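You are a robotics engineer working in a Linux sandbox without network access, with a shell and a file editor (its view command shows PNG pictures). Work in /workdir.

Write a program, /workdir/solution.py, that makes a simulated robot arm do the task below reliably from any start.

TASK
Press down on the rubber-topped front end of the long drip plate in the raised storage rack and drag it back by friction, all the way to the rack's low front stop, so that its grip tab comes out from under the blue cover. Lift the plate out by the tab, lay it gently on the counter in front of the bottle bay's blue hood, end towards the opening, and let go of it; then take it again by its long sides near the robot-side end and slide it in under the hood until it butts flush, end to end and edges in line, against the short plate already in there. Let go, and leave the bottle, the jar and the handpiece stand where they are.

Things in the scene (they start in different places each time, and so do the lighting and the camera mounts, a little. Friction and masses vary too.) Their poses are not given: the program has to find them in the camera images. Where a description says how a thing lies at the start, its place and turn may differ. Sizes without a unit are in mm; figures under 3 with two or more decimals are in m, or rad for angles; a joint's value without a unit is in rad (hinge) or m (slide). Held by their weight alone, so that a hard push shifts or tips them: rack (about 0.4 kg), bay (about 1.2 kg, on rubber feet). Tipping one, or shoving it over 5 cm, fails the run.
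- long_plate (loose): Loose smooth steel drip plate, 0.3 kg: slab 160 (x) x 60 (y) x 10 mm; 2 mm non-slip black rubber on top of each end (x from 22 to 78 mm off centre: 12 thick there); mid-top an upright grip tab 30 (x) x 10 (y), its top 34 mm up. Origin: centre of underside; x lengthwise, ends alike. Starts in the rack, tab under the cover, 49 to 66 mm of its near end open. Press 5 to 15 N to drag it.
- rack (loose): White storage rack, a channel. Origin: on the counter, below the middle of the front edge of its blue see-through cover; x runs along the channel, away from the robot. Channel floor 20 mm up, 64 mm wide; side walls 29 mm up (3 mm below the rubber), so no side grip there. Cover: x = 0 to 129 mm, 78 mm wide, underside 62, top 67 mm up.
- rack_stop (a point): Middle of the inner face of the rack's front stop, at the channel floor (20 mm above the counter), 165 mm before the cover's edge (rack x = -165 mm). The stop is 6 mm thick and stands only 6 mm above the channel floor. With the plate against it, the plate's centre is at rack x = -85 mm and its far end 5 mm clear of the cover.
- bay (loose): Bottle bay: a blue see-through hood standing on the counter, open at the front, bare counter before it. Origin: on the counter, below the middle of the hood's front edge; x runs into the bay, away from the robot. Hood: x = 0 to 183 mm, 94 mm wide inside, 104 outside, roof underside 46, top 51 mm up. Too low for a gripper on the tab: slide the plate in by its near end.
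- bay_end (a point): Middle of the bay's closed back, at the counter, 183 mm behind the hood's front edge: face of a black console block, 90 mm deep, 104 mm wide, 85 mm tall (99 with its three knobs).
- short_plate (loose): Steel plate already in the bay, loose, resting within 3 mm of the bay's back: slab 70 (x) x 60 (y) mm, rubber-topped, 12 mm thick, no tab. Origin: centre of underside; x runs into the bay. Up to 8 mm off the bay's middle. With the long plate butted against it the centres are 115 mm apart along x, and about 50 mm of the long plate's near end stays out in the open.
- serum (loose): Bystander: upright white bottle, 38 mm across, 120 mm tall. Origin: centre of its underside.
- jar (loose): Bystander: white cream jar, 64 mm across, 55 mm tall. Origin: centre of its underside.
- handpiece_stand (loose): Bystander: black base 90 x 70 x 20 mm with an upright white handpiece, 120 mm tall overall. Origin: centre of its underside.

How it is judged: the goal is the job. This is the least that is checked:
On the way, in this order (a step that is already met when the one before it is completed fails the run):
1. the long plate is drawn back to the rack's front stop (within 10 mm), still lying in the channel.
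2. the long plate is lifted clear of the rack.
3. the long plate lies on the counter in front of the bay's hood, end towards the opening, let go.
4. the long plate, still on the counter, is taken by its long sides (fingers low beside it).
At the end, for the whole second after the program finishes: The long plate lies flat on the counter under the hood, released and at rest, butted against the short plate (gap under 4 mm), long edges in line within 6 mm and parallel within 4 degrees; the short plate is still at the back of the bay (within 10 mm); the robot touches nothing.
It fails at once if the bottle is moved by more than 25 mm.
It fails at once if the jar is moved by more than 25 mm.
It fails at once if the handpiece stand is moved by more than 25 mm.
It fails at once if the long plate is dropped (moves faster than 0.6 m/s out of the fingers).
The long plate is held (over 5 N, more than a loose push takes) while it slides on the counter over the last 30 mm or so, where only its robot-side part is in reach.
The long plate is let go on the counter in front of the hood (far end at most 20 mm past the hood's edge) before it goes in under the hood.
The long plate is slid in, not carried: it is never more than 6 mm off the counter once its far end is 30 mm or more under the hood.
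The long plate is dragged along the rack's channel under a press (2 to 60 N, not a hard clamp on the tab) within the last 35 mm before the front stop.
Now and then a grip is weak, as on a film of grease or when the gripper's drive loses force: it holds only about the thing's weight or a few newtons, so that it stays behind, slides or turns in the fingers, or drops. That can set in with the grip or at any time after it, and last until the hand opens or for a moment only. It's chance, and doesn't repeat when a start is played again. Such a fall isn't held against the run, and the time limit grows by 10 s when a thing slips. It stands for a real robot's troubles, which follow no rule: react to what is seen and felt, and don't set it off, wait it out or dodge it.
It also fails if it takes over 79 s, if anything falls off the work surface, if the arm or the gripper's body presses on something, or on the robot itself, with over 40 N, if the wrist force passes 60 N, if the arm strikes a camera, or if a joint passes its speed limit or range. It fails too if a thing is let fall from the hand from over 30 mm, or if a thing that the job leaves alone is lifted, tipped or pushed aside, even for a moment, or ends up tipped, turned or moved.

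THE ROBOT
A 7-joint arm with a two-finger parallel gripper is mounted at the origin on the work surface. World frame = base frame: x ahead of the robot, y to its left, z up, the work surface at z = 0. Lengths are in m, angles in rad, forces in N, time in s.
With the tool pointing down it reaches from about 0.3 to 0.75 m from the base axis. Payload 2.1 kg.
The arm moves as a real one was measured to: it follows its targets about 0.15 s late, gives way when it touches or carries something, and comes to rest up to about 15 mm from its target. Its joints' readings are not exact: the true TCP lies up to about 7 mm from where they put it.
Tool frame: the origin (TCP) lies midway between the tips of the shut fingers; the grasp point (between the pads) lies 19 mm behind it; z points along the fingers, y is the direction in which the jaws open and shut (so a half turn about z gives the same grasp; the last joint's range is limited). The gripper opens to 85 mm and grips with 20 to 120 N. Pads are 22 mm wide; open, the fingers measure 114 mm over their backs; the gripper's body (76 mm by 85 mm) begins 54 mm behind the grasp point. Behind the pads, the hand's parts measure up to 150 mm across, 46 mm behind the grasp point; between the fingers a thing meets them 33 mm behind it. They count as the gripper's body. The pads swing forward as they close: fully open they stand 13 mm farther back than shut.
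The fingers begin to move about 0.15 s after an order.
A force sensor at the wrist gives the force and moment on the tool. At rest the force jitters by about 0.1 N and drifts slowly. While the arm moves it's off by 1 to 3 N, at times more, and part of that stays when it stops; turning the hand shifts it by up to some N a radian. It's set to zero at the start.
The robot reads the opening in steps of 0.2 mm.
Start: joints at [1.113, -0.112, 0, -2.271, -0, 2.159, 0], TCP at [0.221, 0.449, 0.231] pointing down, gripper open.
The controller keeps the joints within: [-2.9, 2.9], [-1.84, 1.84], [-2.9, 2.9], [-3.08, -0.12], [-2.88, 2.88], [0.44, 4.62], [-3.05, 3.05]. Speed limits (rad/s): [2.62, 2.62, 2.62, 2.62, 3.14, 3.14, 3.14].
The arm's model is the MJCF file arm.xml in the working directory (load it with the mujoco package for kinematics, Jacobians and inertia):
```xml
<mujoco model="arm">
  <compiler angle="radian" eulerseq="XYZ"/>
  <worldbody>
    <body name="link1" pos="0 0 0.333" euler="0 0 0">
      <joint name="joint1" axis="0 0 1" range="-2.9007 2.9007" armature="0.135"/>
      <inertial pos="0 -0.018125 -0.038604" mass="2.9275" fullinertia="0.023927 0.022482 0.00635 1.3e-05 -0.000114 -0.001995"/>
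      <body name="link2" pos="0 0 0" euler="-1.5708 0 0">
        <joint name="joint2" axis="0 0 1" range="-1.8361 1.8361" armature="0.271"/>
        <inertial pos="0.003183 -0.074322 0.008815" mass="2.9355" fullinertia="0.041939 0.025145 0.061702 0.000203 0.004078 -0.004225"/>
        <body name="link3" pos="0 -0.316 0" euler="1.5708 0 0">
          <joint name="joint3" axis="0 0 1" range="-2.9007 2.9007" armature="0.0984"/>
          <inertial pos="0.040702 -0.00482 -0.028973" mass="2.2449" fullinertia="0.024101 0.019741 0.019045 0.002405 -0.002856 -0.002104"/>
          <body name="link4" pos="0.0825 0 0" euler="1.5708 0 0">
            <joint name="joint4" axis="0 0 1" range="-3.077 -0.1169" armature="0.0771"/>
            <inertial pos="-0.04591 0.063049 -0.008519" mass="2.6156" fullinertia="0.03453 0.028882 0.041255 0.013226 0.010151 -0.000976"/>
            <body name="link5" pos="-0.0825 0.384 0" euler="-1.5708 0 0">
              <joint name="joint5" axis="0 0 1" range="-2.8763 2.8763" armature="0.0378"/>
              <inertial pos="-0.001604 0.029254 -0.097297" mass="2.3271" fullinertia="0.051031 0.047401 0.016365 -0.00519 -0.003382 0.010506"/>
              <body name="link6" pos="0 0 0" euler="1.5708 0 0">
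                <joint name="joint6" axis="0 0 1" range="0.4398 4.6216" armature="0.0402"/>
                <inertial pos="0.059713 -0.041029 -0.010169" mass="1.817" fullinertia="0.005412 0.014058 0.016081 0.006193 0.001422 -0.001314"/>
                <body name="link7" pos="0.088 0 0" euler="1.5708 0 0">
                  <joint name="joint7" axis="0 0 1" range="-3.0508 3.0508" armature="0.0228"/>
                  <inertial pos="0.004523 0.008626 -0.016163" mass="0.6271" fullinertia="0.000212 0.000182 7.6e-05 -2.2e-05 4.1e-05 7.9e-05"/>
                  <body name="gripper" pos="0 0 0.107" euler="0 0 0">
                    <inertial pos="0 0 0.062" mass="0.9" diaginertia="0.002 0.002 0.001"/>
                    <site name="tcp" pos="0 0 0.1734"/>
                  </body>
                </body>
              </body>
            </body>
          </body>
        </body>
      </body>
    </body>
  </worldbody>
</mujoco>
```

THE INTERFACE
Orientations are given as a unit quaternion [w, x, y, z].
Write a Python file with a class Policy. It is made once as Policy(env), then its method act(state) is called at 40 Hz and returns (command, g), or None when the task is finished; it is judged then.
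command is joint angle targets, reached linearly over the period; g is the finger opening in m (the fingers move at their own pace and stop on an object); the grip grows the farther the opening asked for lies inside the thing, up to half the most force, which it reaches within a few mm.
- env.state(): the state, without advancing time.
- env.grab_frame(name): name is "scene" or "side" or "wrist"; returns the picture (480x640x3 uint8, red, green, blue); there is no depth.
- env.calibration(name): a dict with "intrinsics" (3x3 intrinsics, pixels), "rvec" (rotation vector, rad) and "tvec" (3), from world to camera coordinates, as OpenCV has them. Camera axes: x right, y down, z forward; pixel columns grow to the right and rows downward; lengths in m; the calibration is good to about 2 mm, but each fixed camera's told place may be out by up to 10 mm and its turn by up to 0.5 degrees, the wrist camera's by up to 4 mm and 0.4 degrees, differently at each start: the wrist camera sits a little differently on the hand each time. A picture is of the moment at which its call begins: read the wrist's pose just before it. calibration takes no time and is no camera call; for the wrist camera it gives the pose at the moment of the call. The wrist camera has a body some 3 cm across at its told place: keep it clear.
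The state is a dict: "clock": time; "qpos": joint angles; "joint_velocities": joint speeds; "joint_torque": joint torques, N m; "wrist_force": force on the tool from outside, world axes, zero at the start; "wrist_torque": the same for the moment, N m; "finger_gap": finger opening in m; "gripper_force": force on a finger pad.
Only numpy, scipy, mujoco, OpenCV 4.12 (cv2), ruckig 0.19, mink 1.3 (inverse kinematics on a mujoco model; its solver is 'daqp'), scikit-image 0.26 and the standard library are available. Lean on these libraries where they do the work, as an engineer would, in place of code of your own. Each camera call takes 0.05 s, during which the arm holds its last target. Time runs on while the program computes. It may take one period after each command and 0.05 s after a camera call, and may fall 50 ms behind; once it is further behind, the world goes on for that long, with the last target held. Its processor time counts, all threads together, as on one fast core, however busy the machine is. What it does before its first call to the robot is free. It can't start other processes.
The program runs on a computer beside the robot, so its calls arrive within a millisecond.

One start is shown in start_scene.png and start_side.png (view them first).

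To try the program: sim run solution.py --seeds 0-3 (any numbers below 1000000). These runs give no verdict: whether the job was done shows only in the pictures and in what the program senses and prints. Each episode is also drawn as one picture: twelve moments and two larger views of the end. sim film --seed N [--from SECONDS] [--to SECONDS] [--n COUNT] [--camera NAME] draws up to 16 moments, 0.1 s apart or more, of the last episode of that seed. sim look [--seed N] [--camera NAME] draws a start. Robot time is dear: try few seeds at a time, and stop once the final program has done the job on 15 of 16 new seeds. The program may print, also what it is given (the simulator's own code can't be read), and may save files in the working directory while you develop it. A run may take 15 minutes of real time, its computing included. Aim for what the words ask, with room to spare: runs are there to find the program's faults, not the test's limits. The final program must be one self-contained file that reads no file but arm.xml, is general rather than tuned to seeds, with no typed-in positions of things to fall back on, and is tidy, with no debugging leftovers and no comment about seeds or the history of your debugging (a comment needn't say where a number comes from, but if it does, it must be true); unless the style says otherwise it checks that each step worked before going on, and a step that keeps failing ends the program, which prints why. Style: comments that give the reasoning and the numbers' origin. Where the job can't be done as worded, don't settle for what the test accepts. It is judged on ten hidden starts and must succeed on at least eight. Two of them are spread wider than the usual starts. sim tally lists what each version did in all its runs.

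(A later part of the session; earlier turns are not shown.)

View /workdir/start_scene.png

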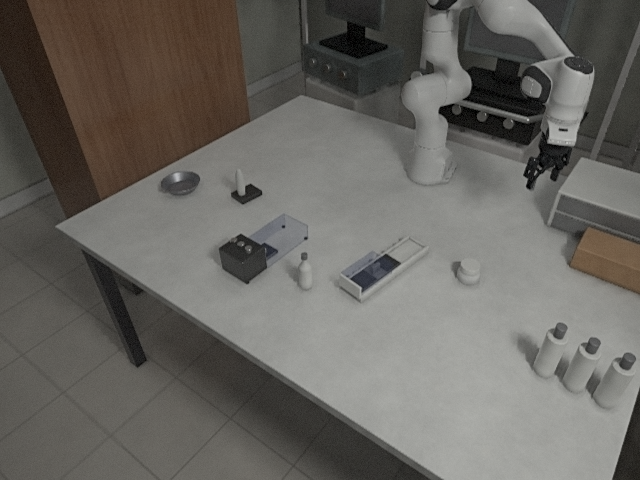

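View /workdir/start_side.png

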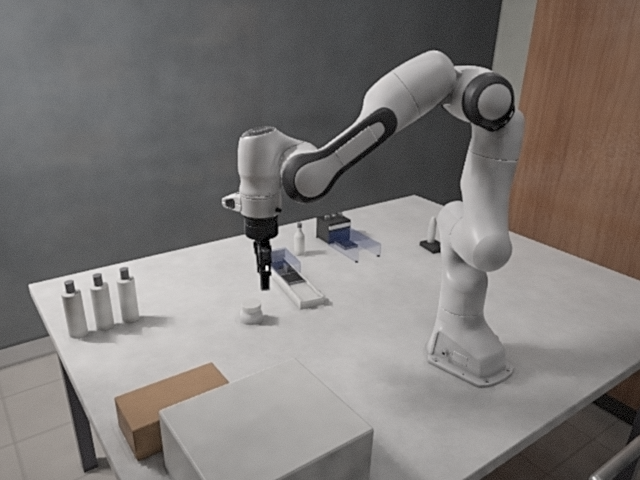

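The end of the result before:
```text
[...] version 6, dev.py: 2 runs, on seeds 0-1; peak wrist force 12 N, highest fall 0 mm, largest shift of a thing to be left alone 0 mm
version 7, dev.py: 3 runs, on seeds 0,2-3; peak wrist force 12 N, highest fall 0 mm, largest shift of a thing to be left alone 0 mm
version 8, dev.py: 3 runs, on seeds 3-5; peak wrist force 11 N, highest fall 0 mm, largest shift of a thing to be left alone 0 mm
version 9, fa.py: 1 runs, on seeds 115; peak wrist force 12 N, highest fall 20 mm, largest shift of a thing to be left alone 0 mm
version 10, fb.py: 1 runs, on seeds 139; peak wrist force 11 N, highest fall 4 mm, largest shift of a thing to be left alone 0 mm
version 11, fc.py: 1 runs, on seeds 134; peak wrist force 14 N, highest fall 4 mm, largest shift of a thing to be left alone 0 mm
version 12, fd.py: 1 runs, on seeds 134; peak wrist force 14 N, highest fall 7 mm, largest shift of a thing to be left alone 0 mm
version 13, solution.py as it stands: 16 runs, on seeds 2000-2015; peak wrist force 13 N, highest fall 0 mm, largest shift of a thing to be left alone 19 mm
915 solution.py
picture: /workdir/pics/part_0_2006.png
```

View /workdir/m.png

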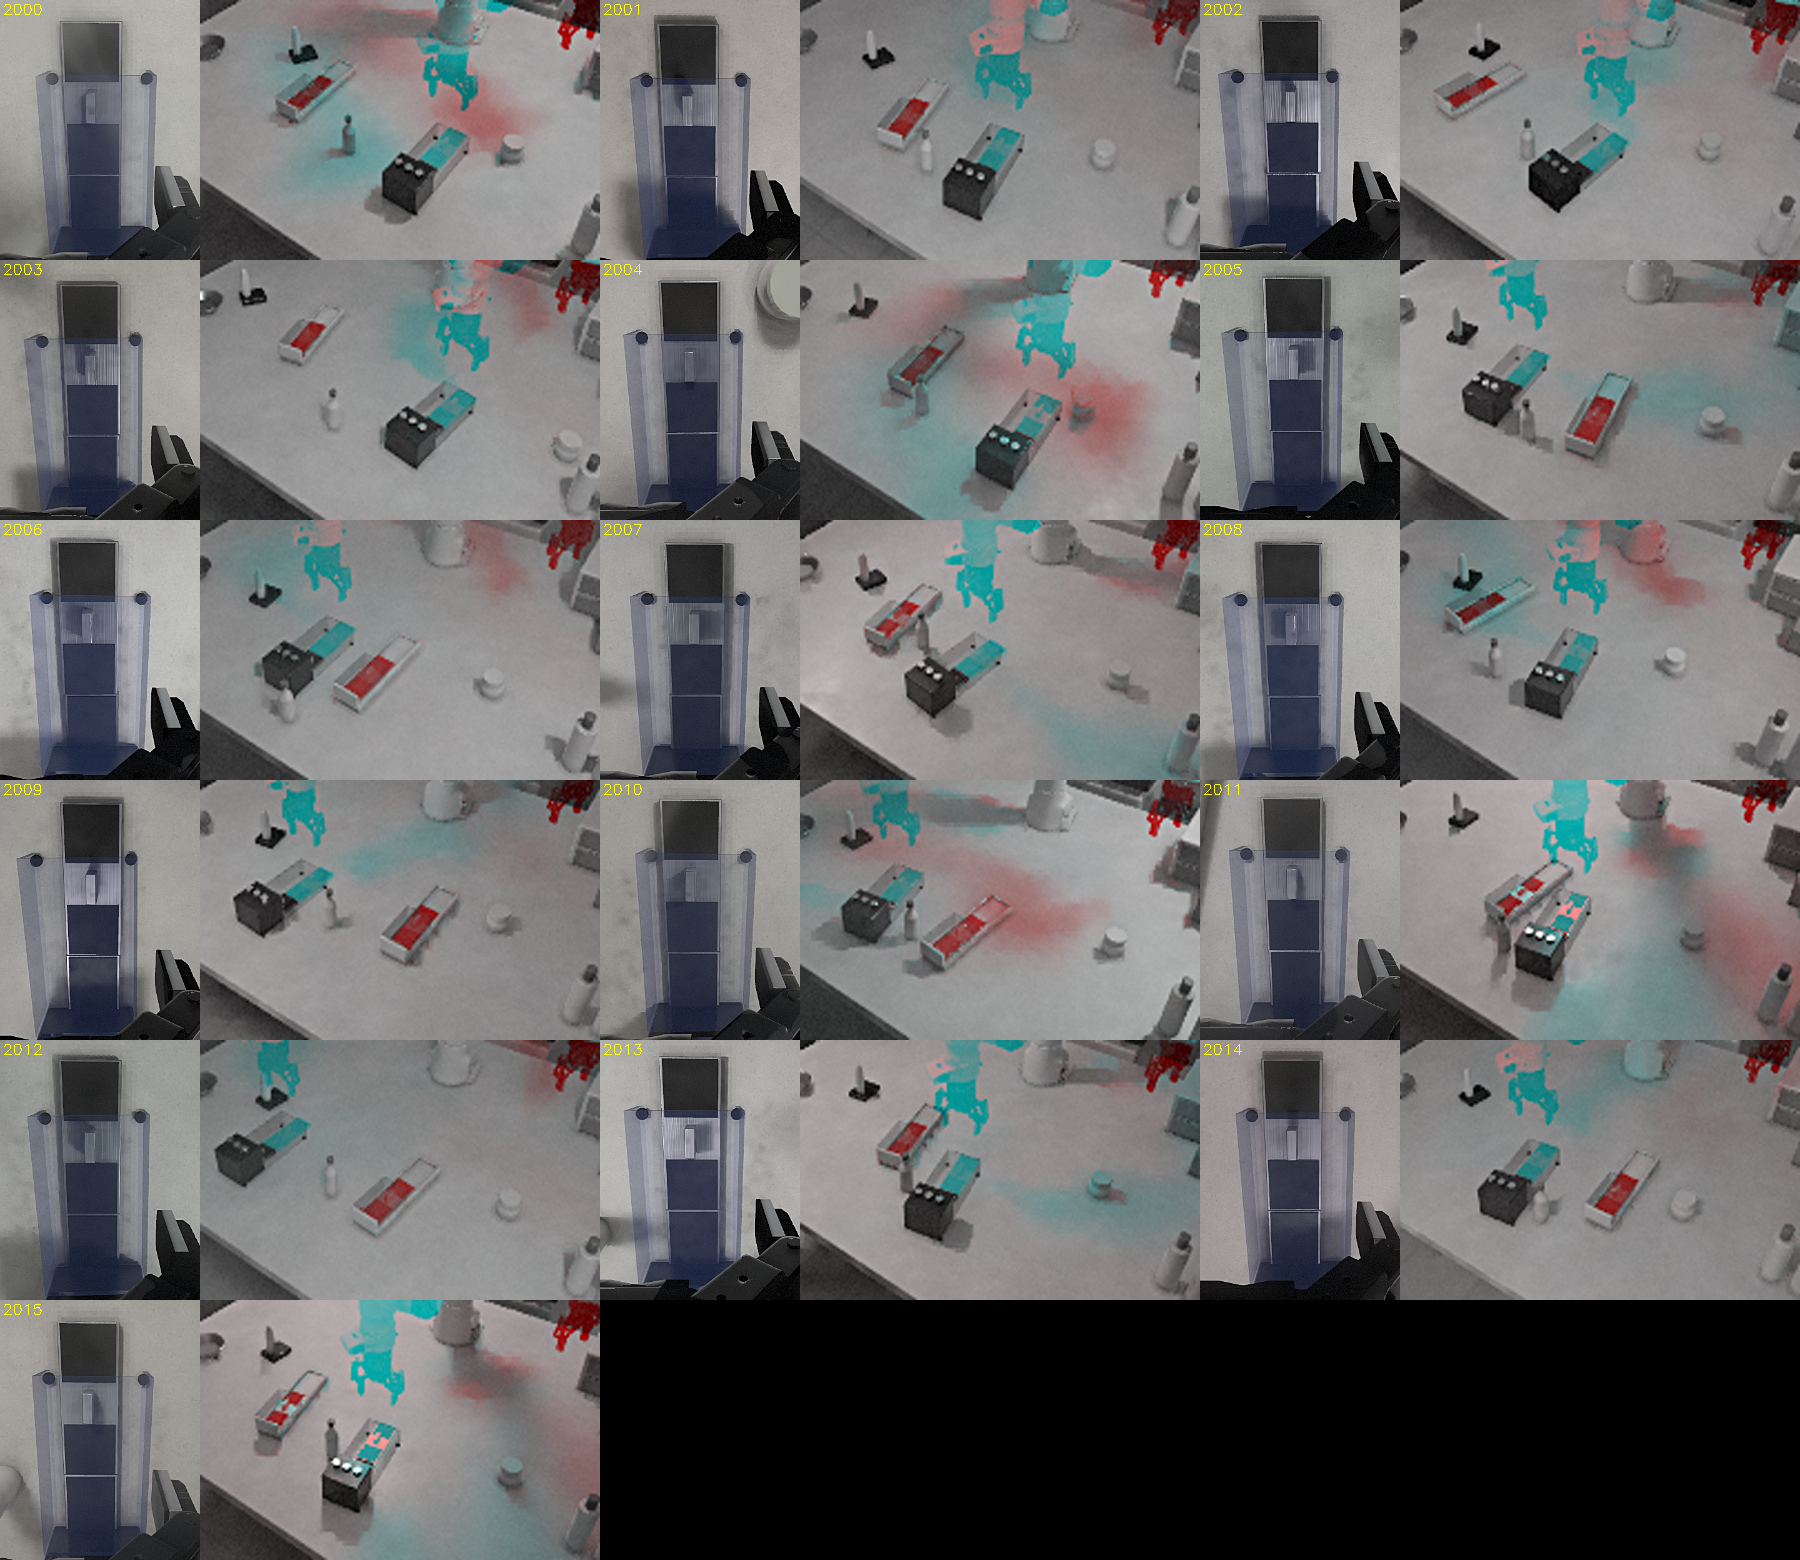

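```bash
cd /workdir; sim tally solution.py; for s in 2004 2008 2009 2012 2015 2000; do sim film --seed $s --from 0 --to 33 --n 2 --camera side; done; python -c "
import cv2,glob
for f in sorted(glob.glob('pics/part*')): print(f,cv2.imread(f).shape)"
```

```text
versions 1-1: 2 runs
version 2, p0.py: 10 runs, on seeds 2-11; peak wrist force 0 N, highest fall 0 mm, largest shift of a thing to be left alone 0 mm
version 3, p1.py: 2 runs, on seeds 0-1; peak wrist force 2 N, highest fall 0 mm, largest shift of a thing to be left alone 0 mm
version 4, dev.py: 1 runs, on seeds 0; peak wrist force 0 N, highest fall 0 mm, largest shift of a thing to be left alone 0 mm
version 5, dev.py: 1 runs, on seeds 0; peak wrist force 10 N, highest fall 0 mm, largest shift of a thing to be left alone 0 mm
version 6, dev.py: 2 runs, on seeds 0-1; peak wrist force 12 N, highest fall 0 mm, largest shift of a thing to be left alone 0 mm
version 7, dev.py: 3 runs, on seeds 0,2-3; peak wrist force 12 N, highest fall 0 mm, largest shift of a thing to be left alone 0 mm
version 8, dev.py: 3 runs, on seeds 3-5; peak wrist force 11 N, highest fall 0 mm, largest shift of a thing to be left alone 0 mm
version 9, fa.py: 1 runs, on seeds 115; peak wrist force 12 N, highest fall 20 mm, largest shift of a thing to be left alone 0 mm
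version 10, fb.py: 1 runs, on seeds 139; peak wrist force 11 N, highest fall 4 mm, largest shift of a thing to be left alone 0 mm
version 11, fc.py: 1 runs, on seeds 134; peak wrist force 14 N, highest fall 4 mm, largest shift of a thing to be left alone 0 mm
version 12, fd.py: 1 runs, on seeds 134; peak wrist force 14 N, highest fall 7 mm, largest shift of a thing to be left alone 0 mm
version 13, solution.py as it stands: 16 runs, on seeds 2000-2015; peak wrist force 13 N, highest fall 0 mm, largest shift of a thing to be left alone 19 mm
picture: /workdir/pics/part_1_2004.png
picture: /workdir/pics/part_2_2008.png
picture: /workdir/pics/part_3_2009.png
picture: /workdir/pics/part_4_2012.png
picture: /workdir/pics/part_5_2015.png
picture: /workdir/pics/part_6_2000.png
pics/part_0_2006.png (900, 1200, 3)
pics/part_1_2004.png (450, 1200, 3)
pics/part_2_2008.png (450, 1200, 3)
pics/part_3_2009.png (450, 1200, 3)
pics/part_4_2012.png (450, 1200, 3)
pics/part_5_2015.png (450, 1200, 3)
pics/part_6_2000.png (450, 1200, 3)
```

```bash
cd /workdir; rm pics/part_[1-6]_*; mkdir -p se; for s in $(seq 2000 2015); do f=$(sim film --seed $s --from 0 --to 32.5 --n 2 --camera scene | sed 's/picture: //'); cp $f se/$s.png; done; python - <<'E'
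import cv2,numpy as np
T=[]
for s in range(2000,2016):
    m=cv2.imread(f'se/{s}.png',0); a,b=m[:,:600],m[:,600:]
    d=np.dstack([a,a,b])[110:440,120:600].copy(); cv2.putText(d,str(s),(2,320),0,.6,(0,255,255)); T.append(d)
cv2.imwrite('m.png',np.vstack([np.hstack(T[i:i+4]) for i in range(0,16,4)]))
E
```

View /workdir/m.png

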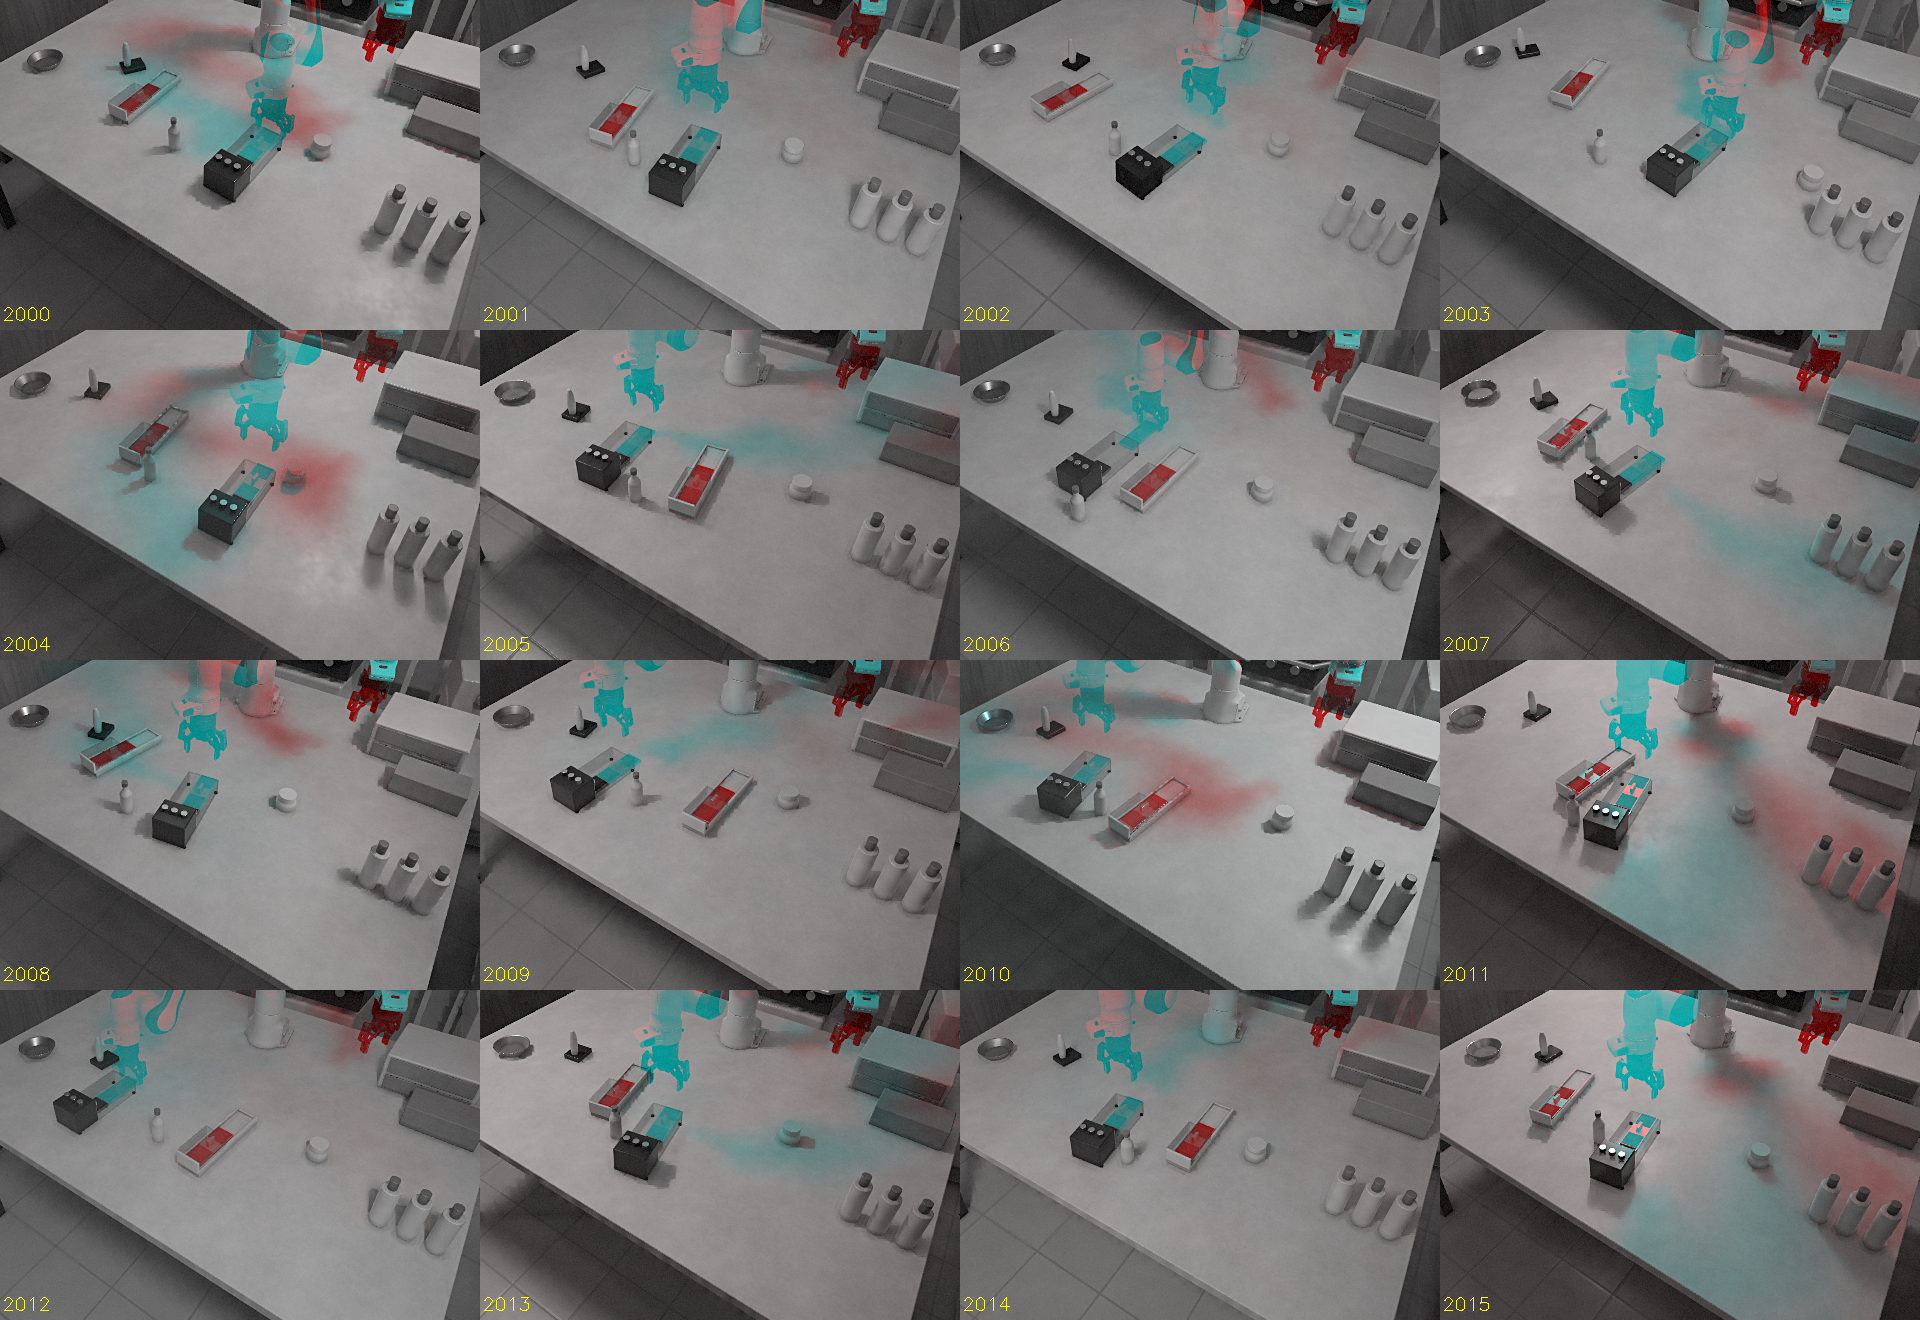

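```bash
cd /workdir; g(){ cp $(sim film --seed $1 --from $2 --to $3 --n 16 --camera $4 | sed 's/picture: //') se/f$1_$4.png; }; g 2008 6.5 18 wrist; g 2012 21 33.5 wrist; g 2009 17.5 22 scene; g 2000 7.5 19.5 wrist; python -c "
import cv2,numpy as np
a=[cv2.resize(cv2.imread('se/f%s.png'%s),(1000,750)) for s in ('2008_wrist','2012_wrist','2009_scene','2000_wrist')]
cv2.imwrite('m.png',np.vstack([np.hstack(a[:2]),np.hstack(a[2:])]))"
```

View /workdir/m.png

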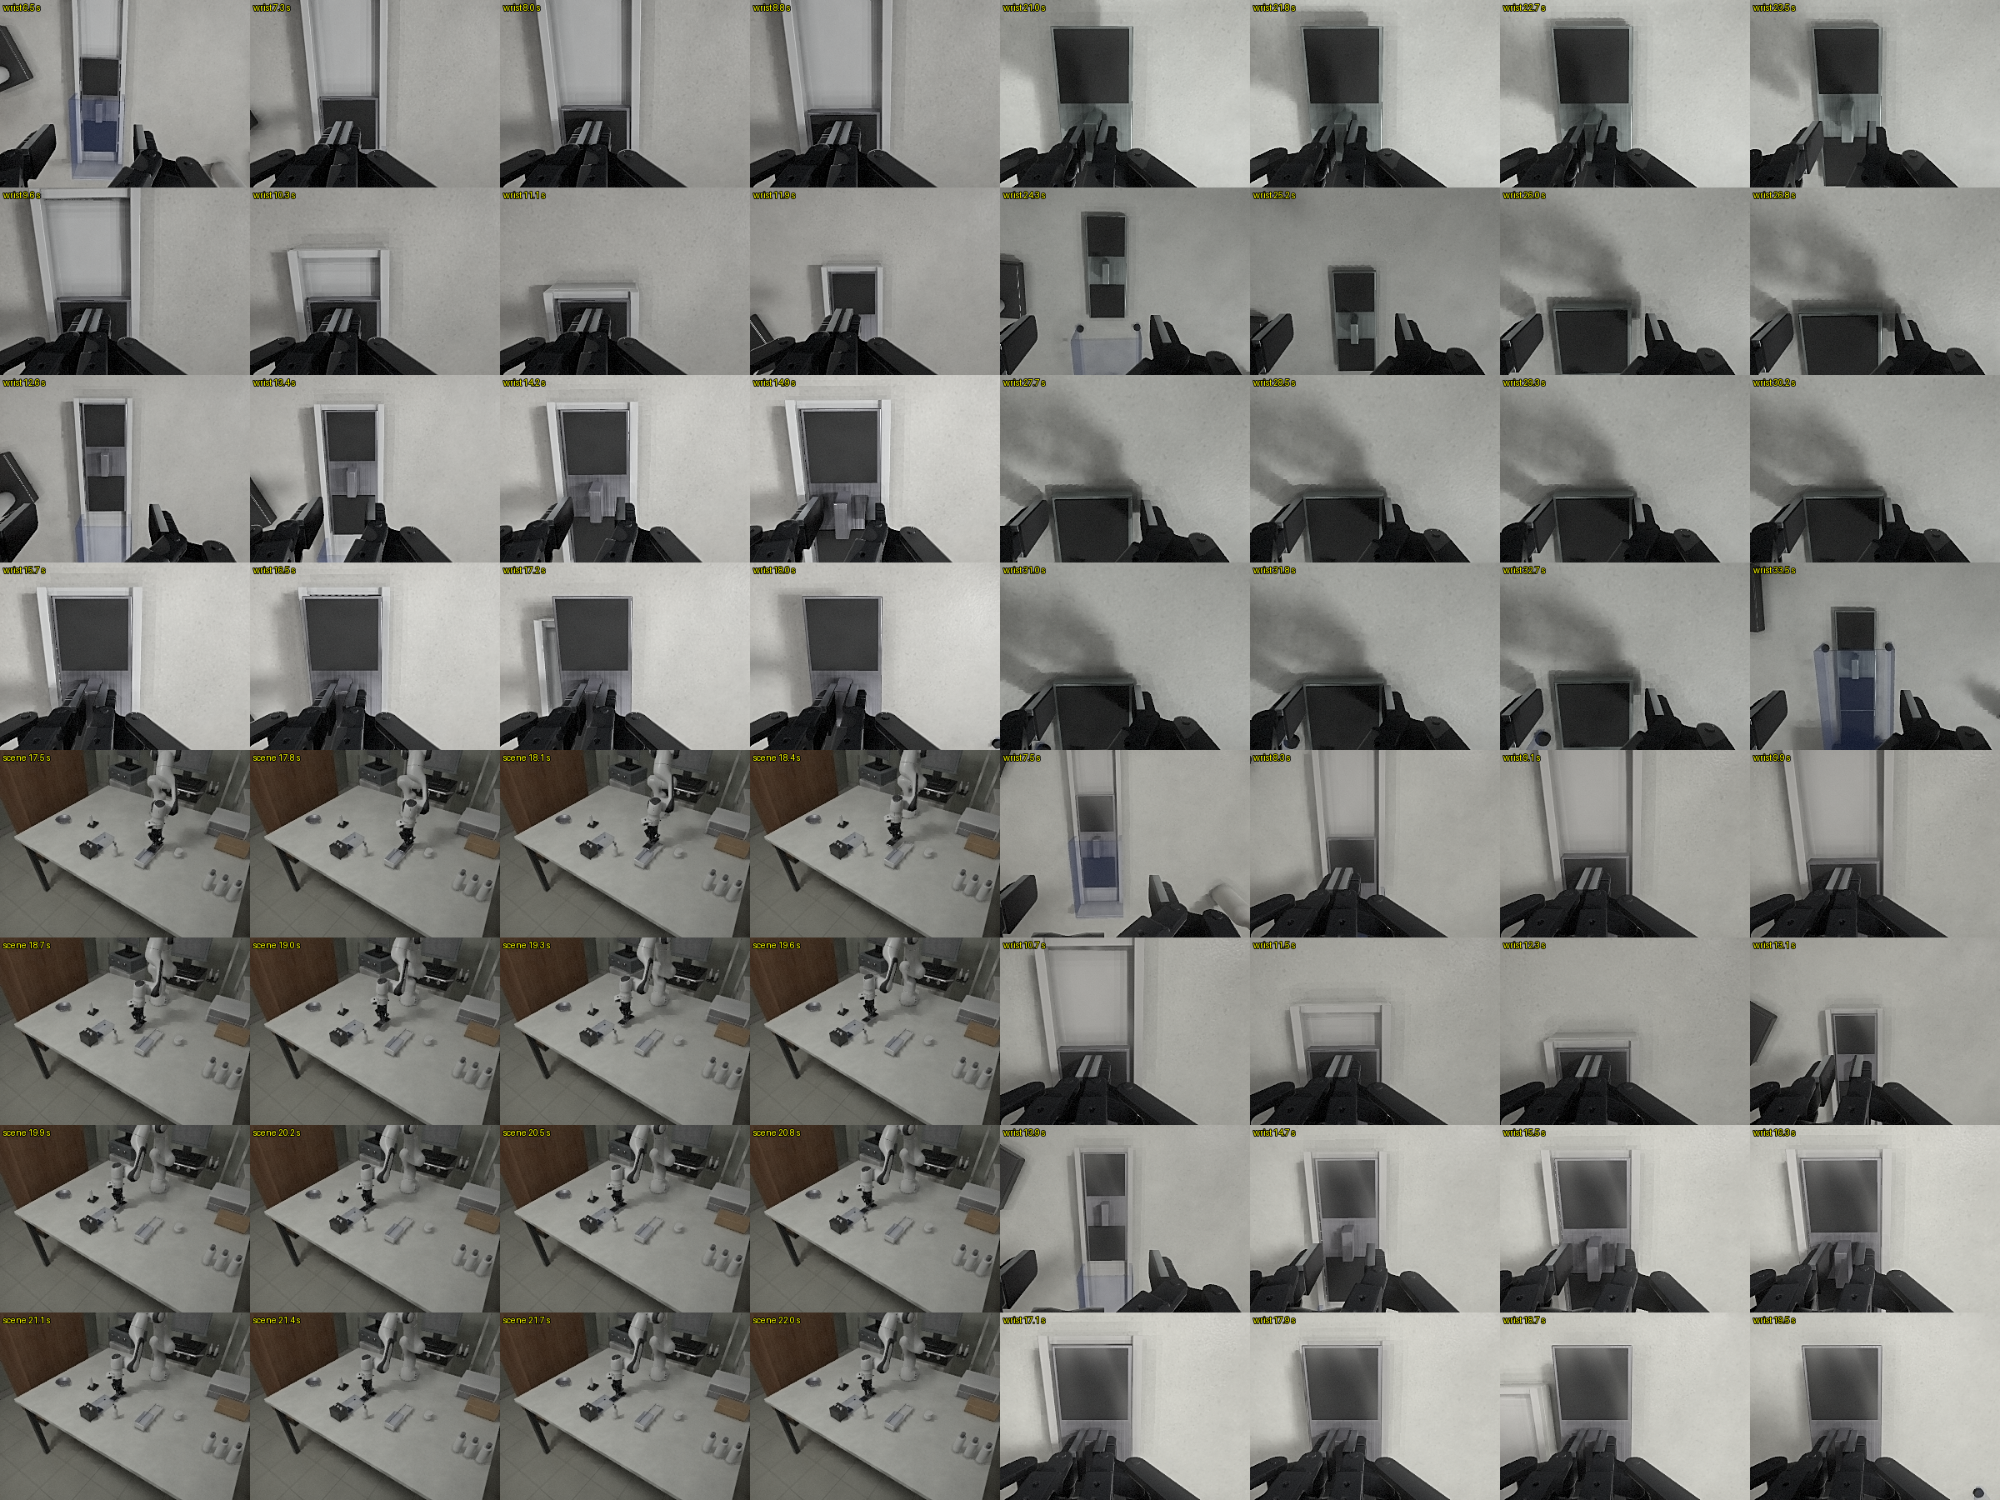

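```bash
cd /workdir; g(){ cp $(sim film --seed $1 --from $2 --to $3 --n 16 --camera $4 | sed 's/picture: //') se/f$1_$4.png; }; g 2004 2.5 33.5 wrist; g 2007 2.5 33 wrist; g 2015 2.5 33 wrist; g 2006 1.5 9 wrist; python -c "
import cv2,numpy as np
a=[cv2.resize(cv2.imread('se/f%s.png'%s),(1000,750)) for s in ('2004_wrist','2007_wrist','2015_wrist','2006_wrist')]
cv2.imwrite('m.png',np.vstack([np.hstack(a[:2]),np.hstack(a[2:])]))
T=[]
for s in range(2000,2016):
    m=cv2.imread(f'se/{s}.png',0).astype('f4'); d=m[:,:600]-m[:,600:]; d=cv2.GaussianBlur(d,(0,0),1)-cv2.GaussianBlur(d,(0,0),4)
    d=np.clip(128+d*12,0,255).astype('u1')[110:440,40:520].copy(); cv2.putText(d,str(s),(2,320),0,.6,255); T.append(d)
cv2.imwrite('m2.png',np.vstack([np.hstack(T[i:i+4]) for i in range(0,16,4)]))
"
```

View /workdir/m.png

View /workdir/m2.png

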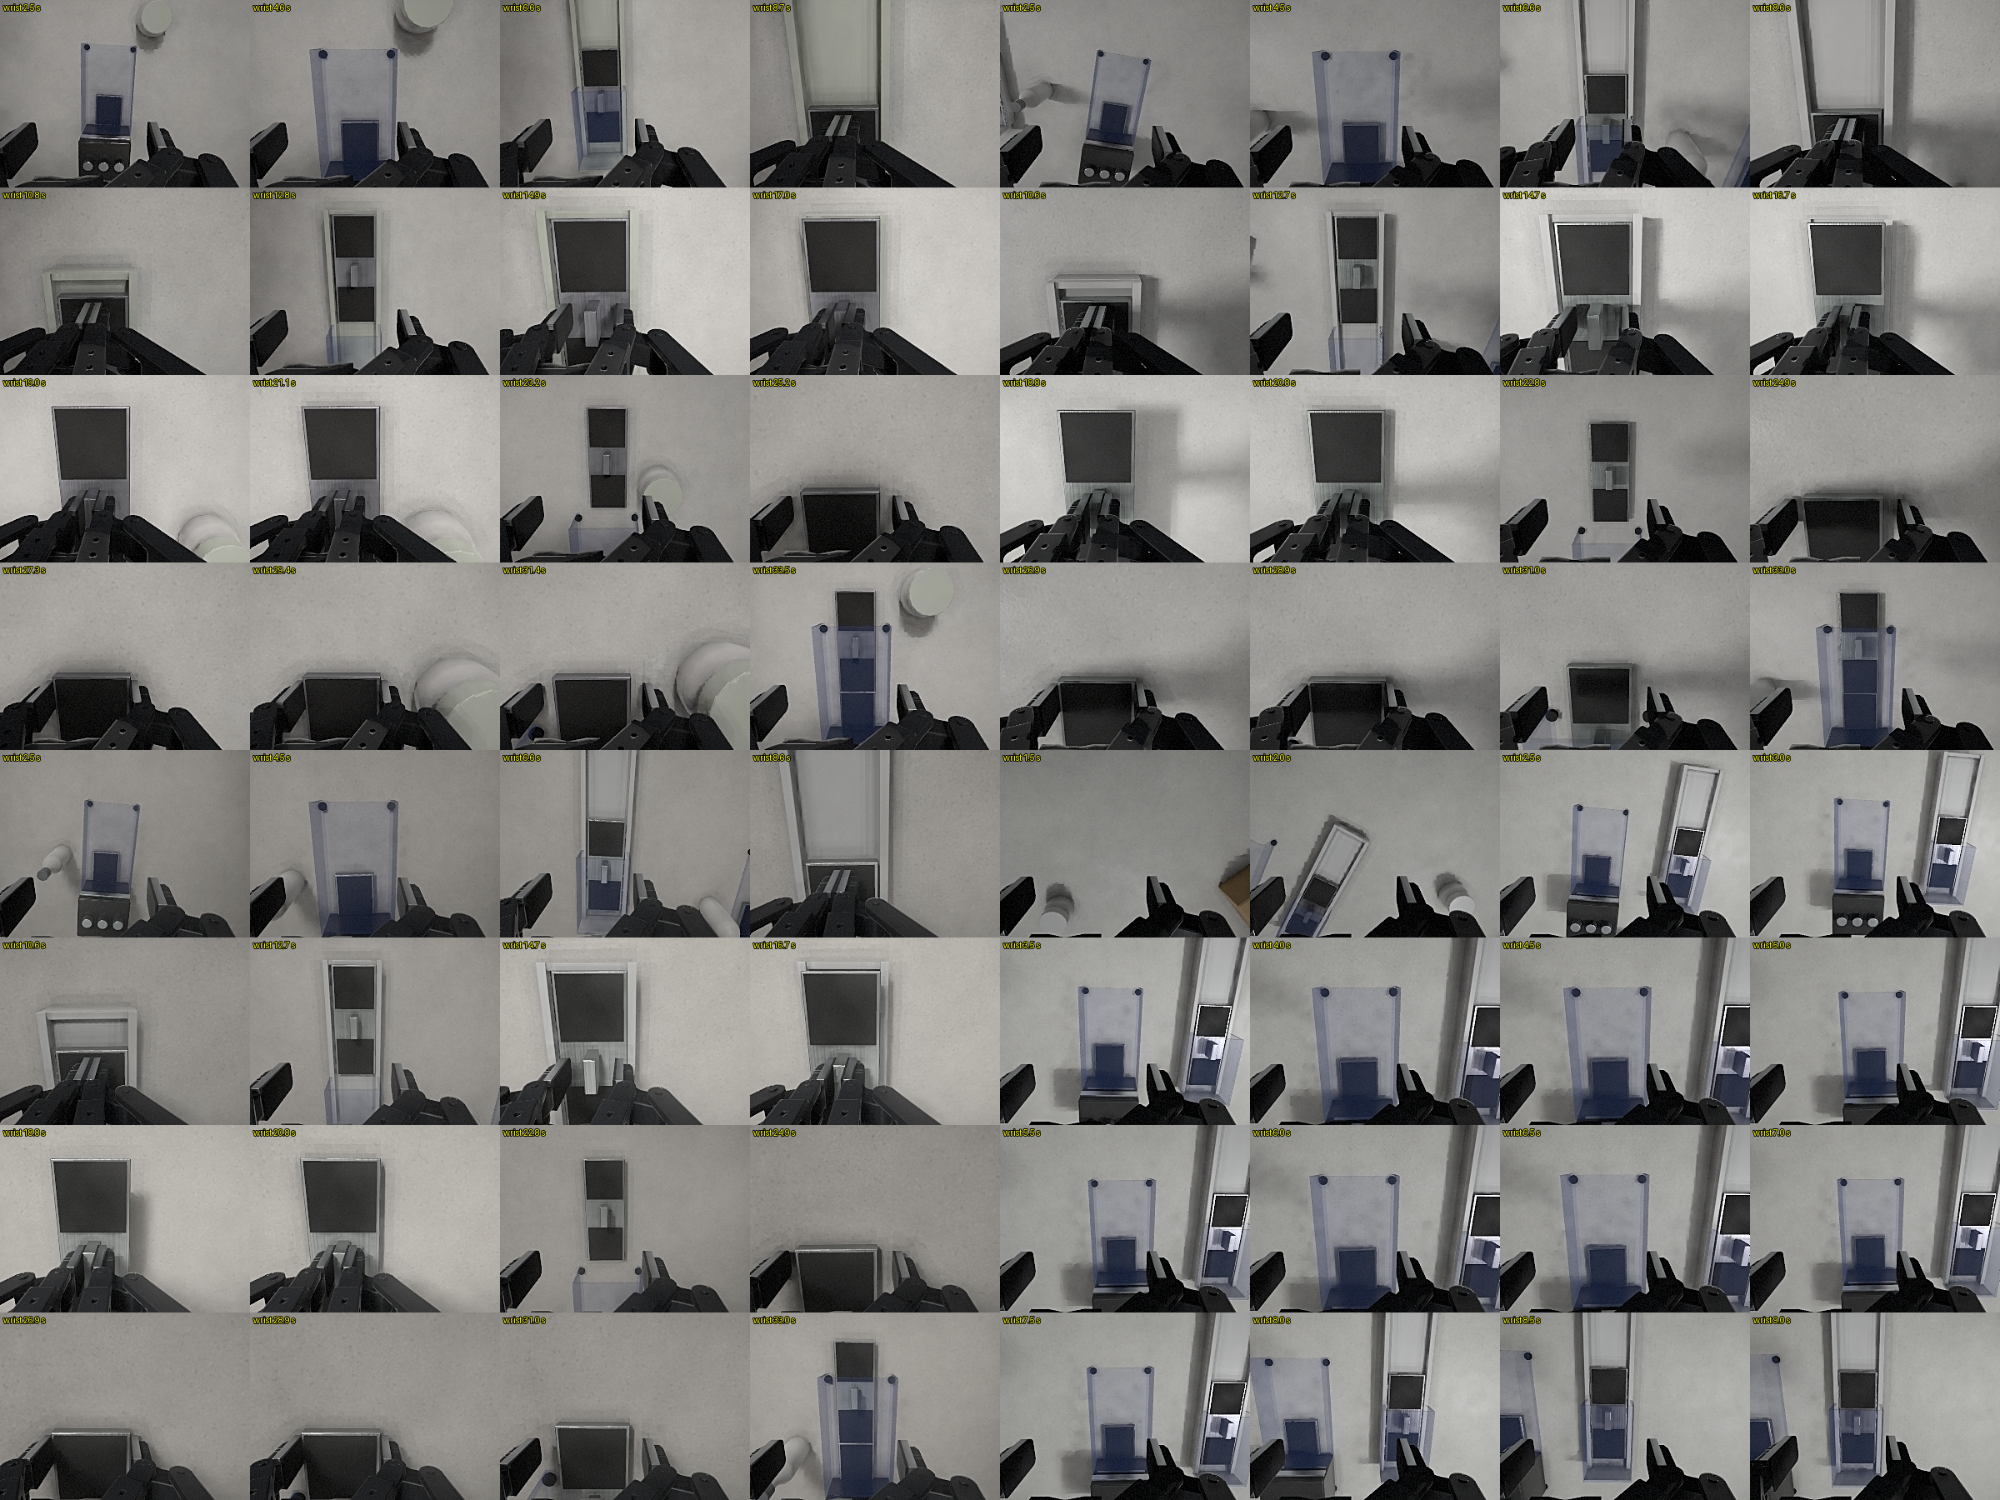

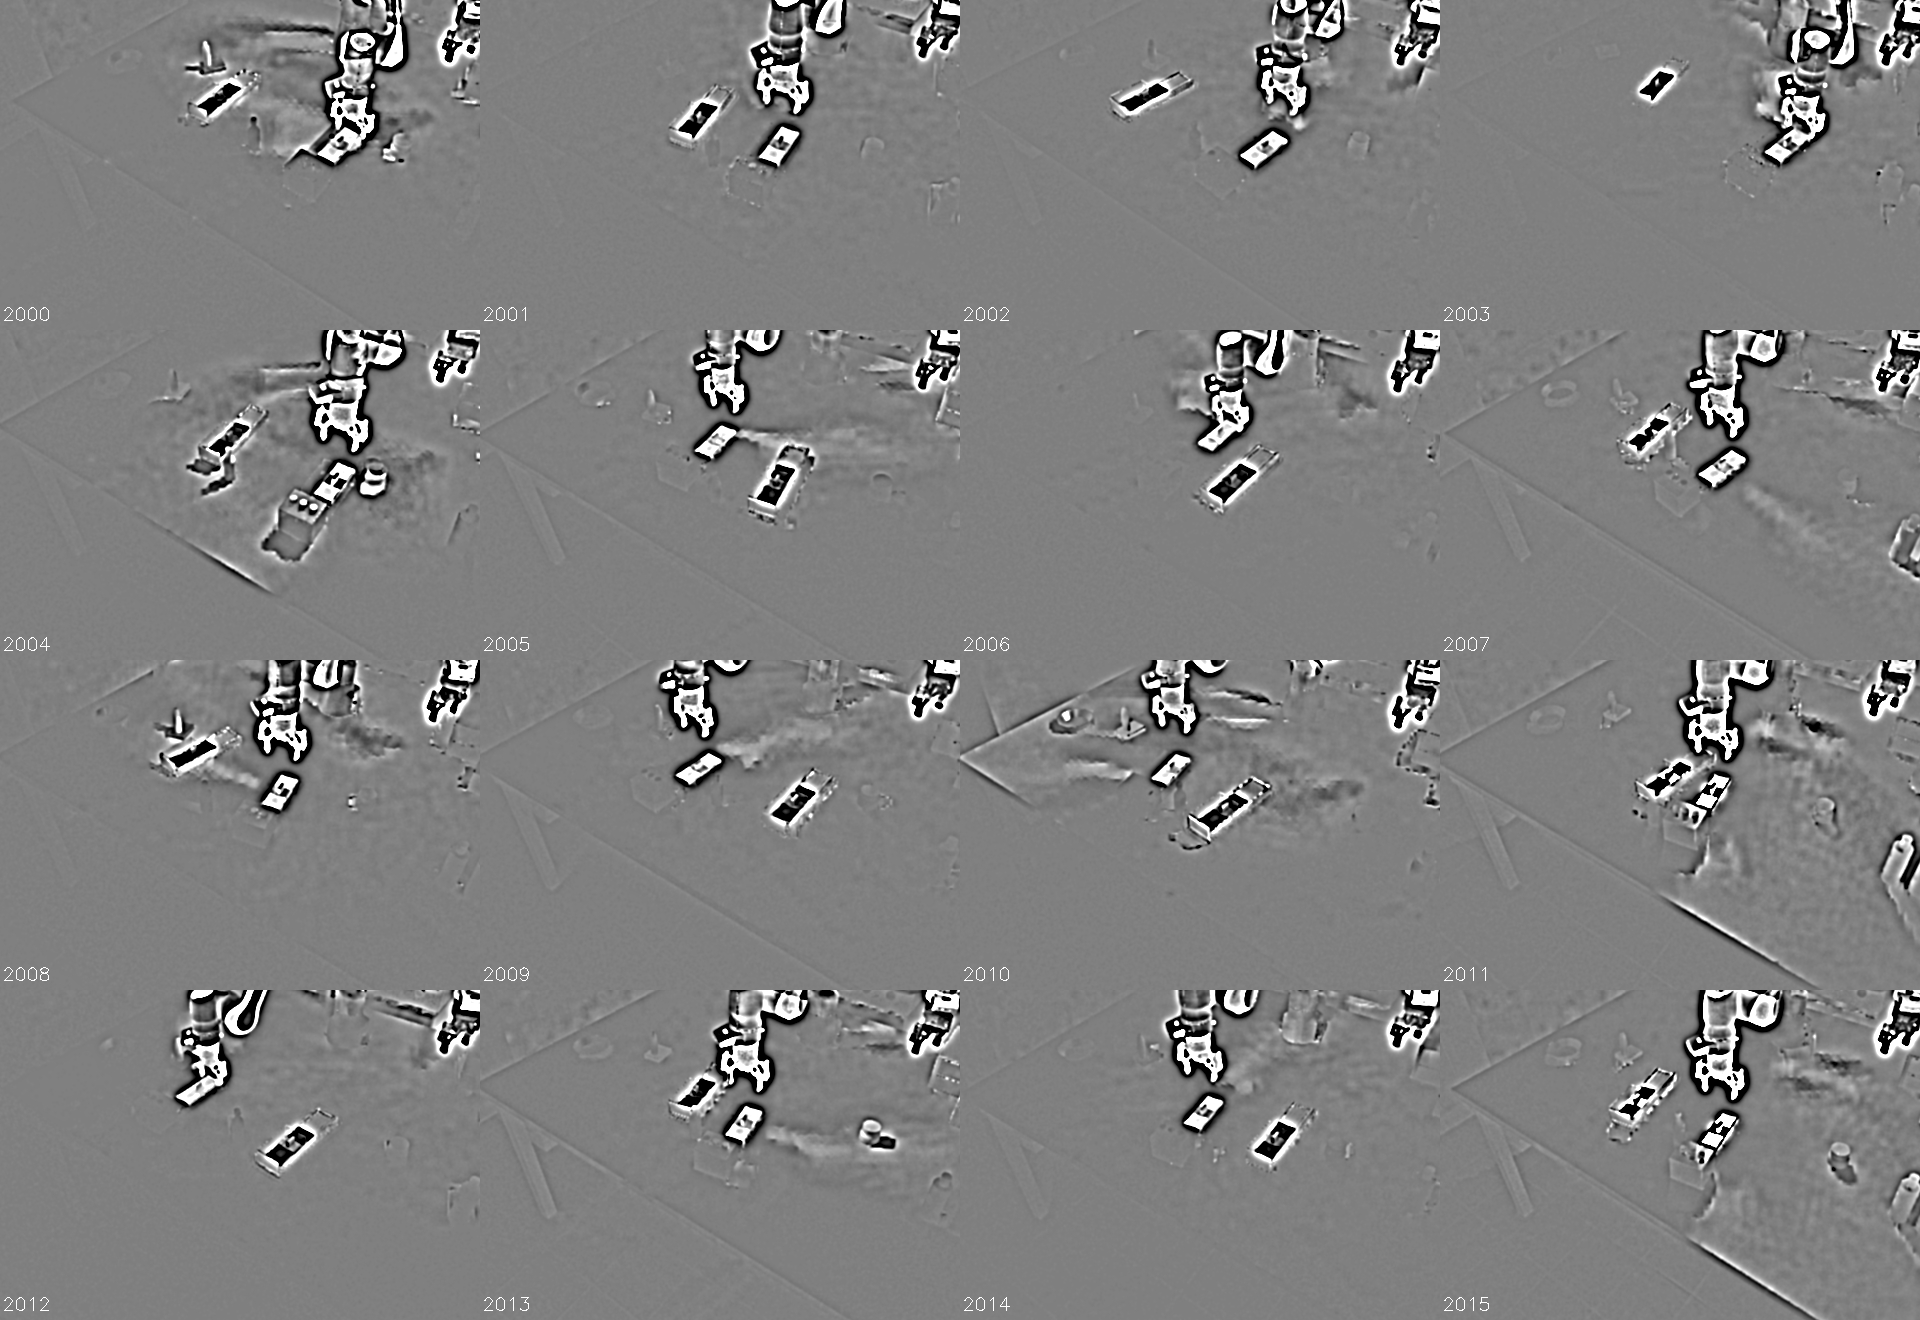

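```bash
cd /workdir; g(){ cp $(sim film --seed 2004 --from $1 --to $2 --n $3 --camera $4 | sed 's/picture: //') se/$5.png; }; g 22.8 33.5 2 wrist a; g 28.4 31.7 12 wrist b; g 30.8 31.5 2 scene c; python -c "
import cv2,numpy as np
c=cv2.imread('se/c.png'); c=np.hstack([cv2.resize(c[200:312,x:x+150],(600,448),interpolation=2) for x in (320,920)])
cv2.imwrite('m.png',np.vstack([cv2.imread('se/a.png'),cv2.imread('se/b.png'),c]))"
```

View /workdir/m.png

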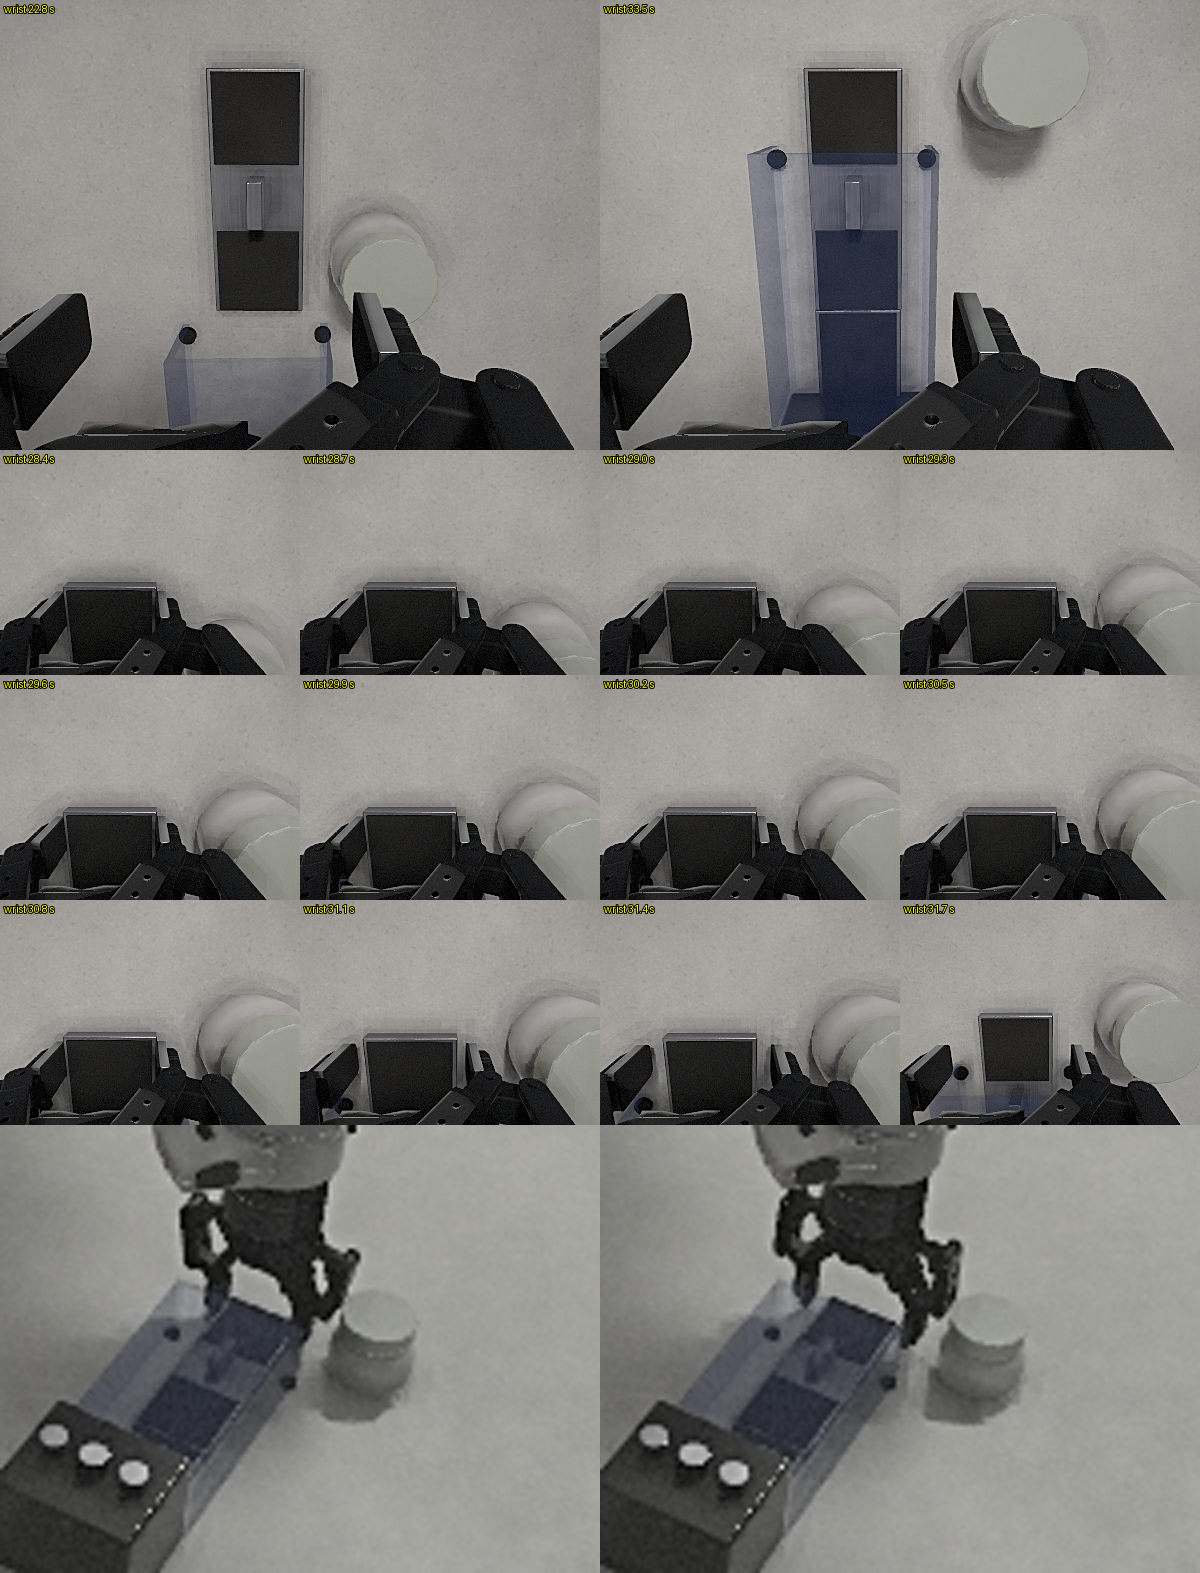

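```bash
cd /workdir; rm -rf d se looks __pycache__ a.png m.png m2.png o.txt a_vision.py base.py dev.py dev_tail.py ed.py f[a-d].py id.py id2.py p0.py p1.py show.py v[0-9].py v10.py; ls; sim tally | tail -1
```

```text
arm.xml
pics
solution.py
start_scene.png
start_side.png
version 13, solution.py as it stands: 16 runs, on seeds 2000-2015; peak wrist force 13 N, highest fall 0 mm, largest shift of a thing to be left alone 19 mm
```

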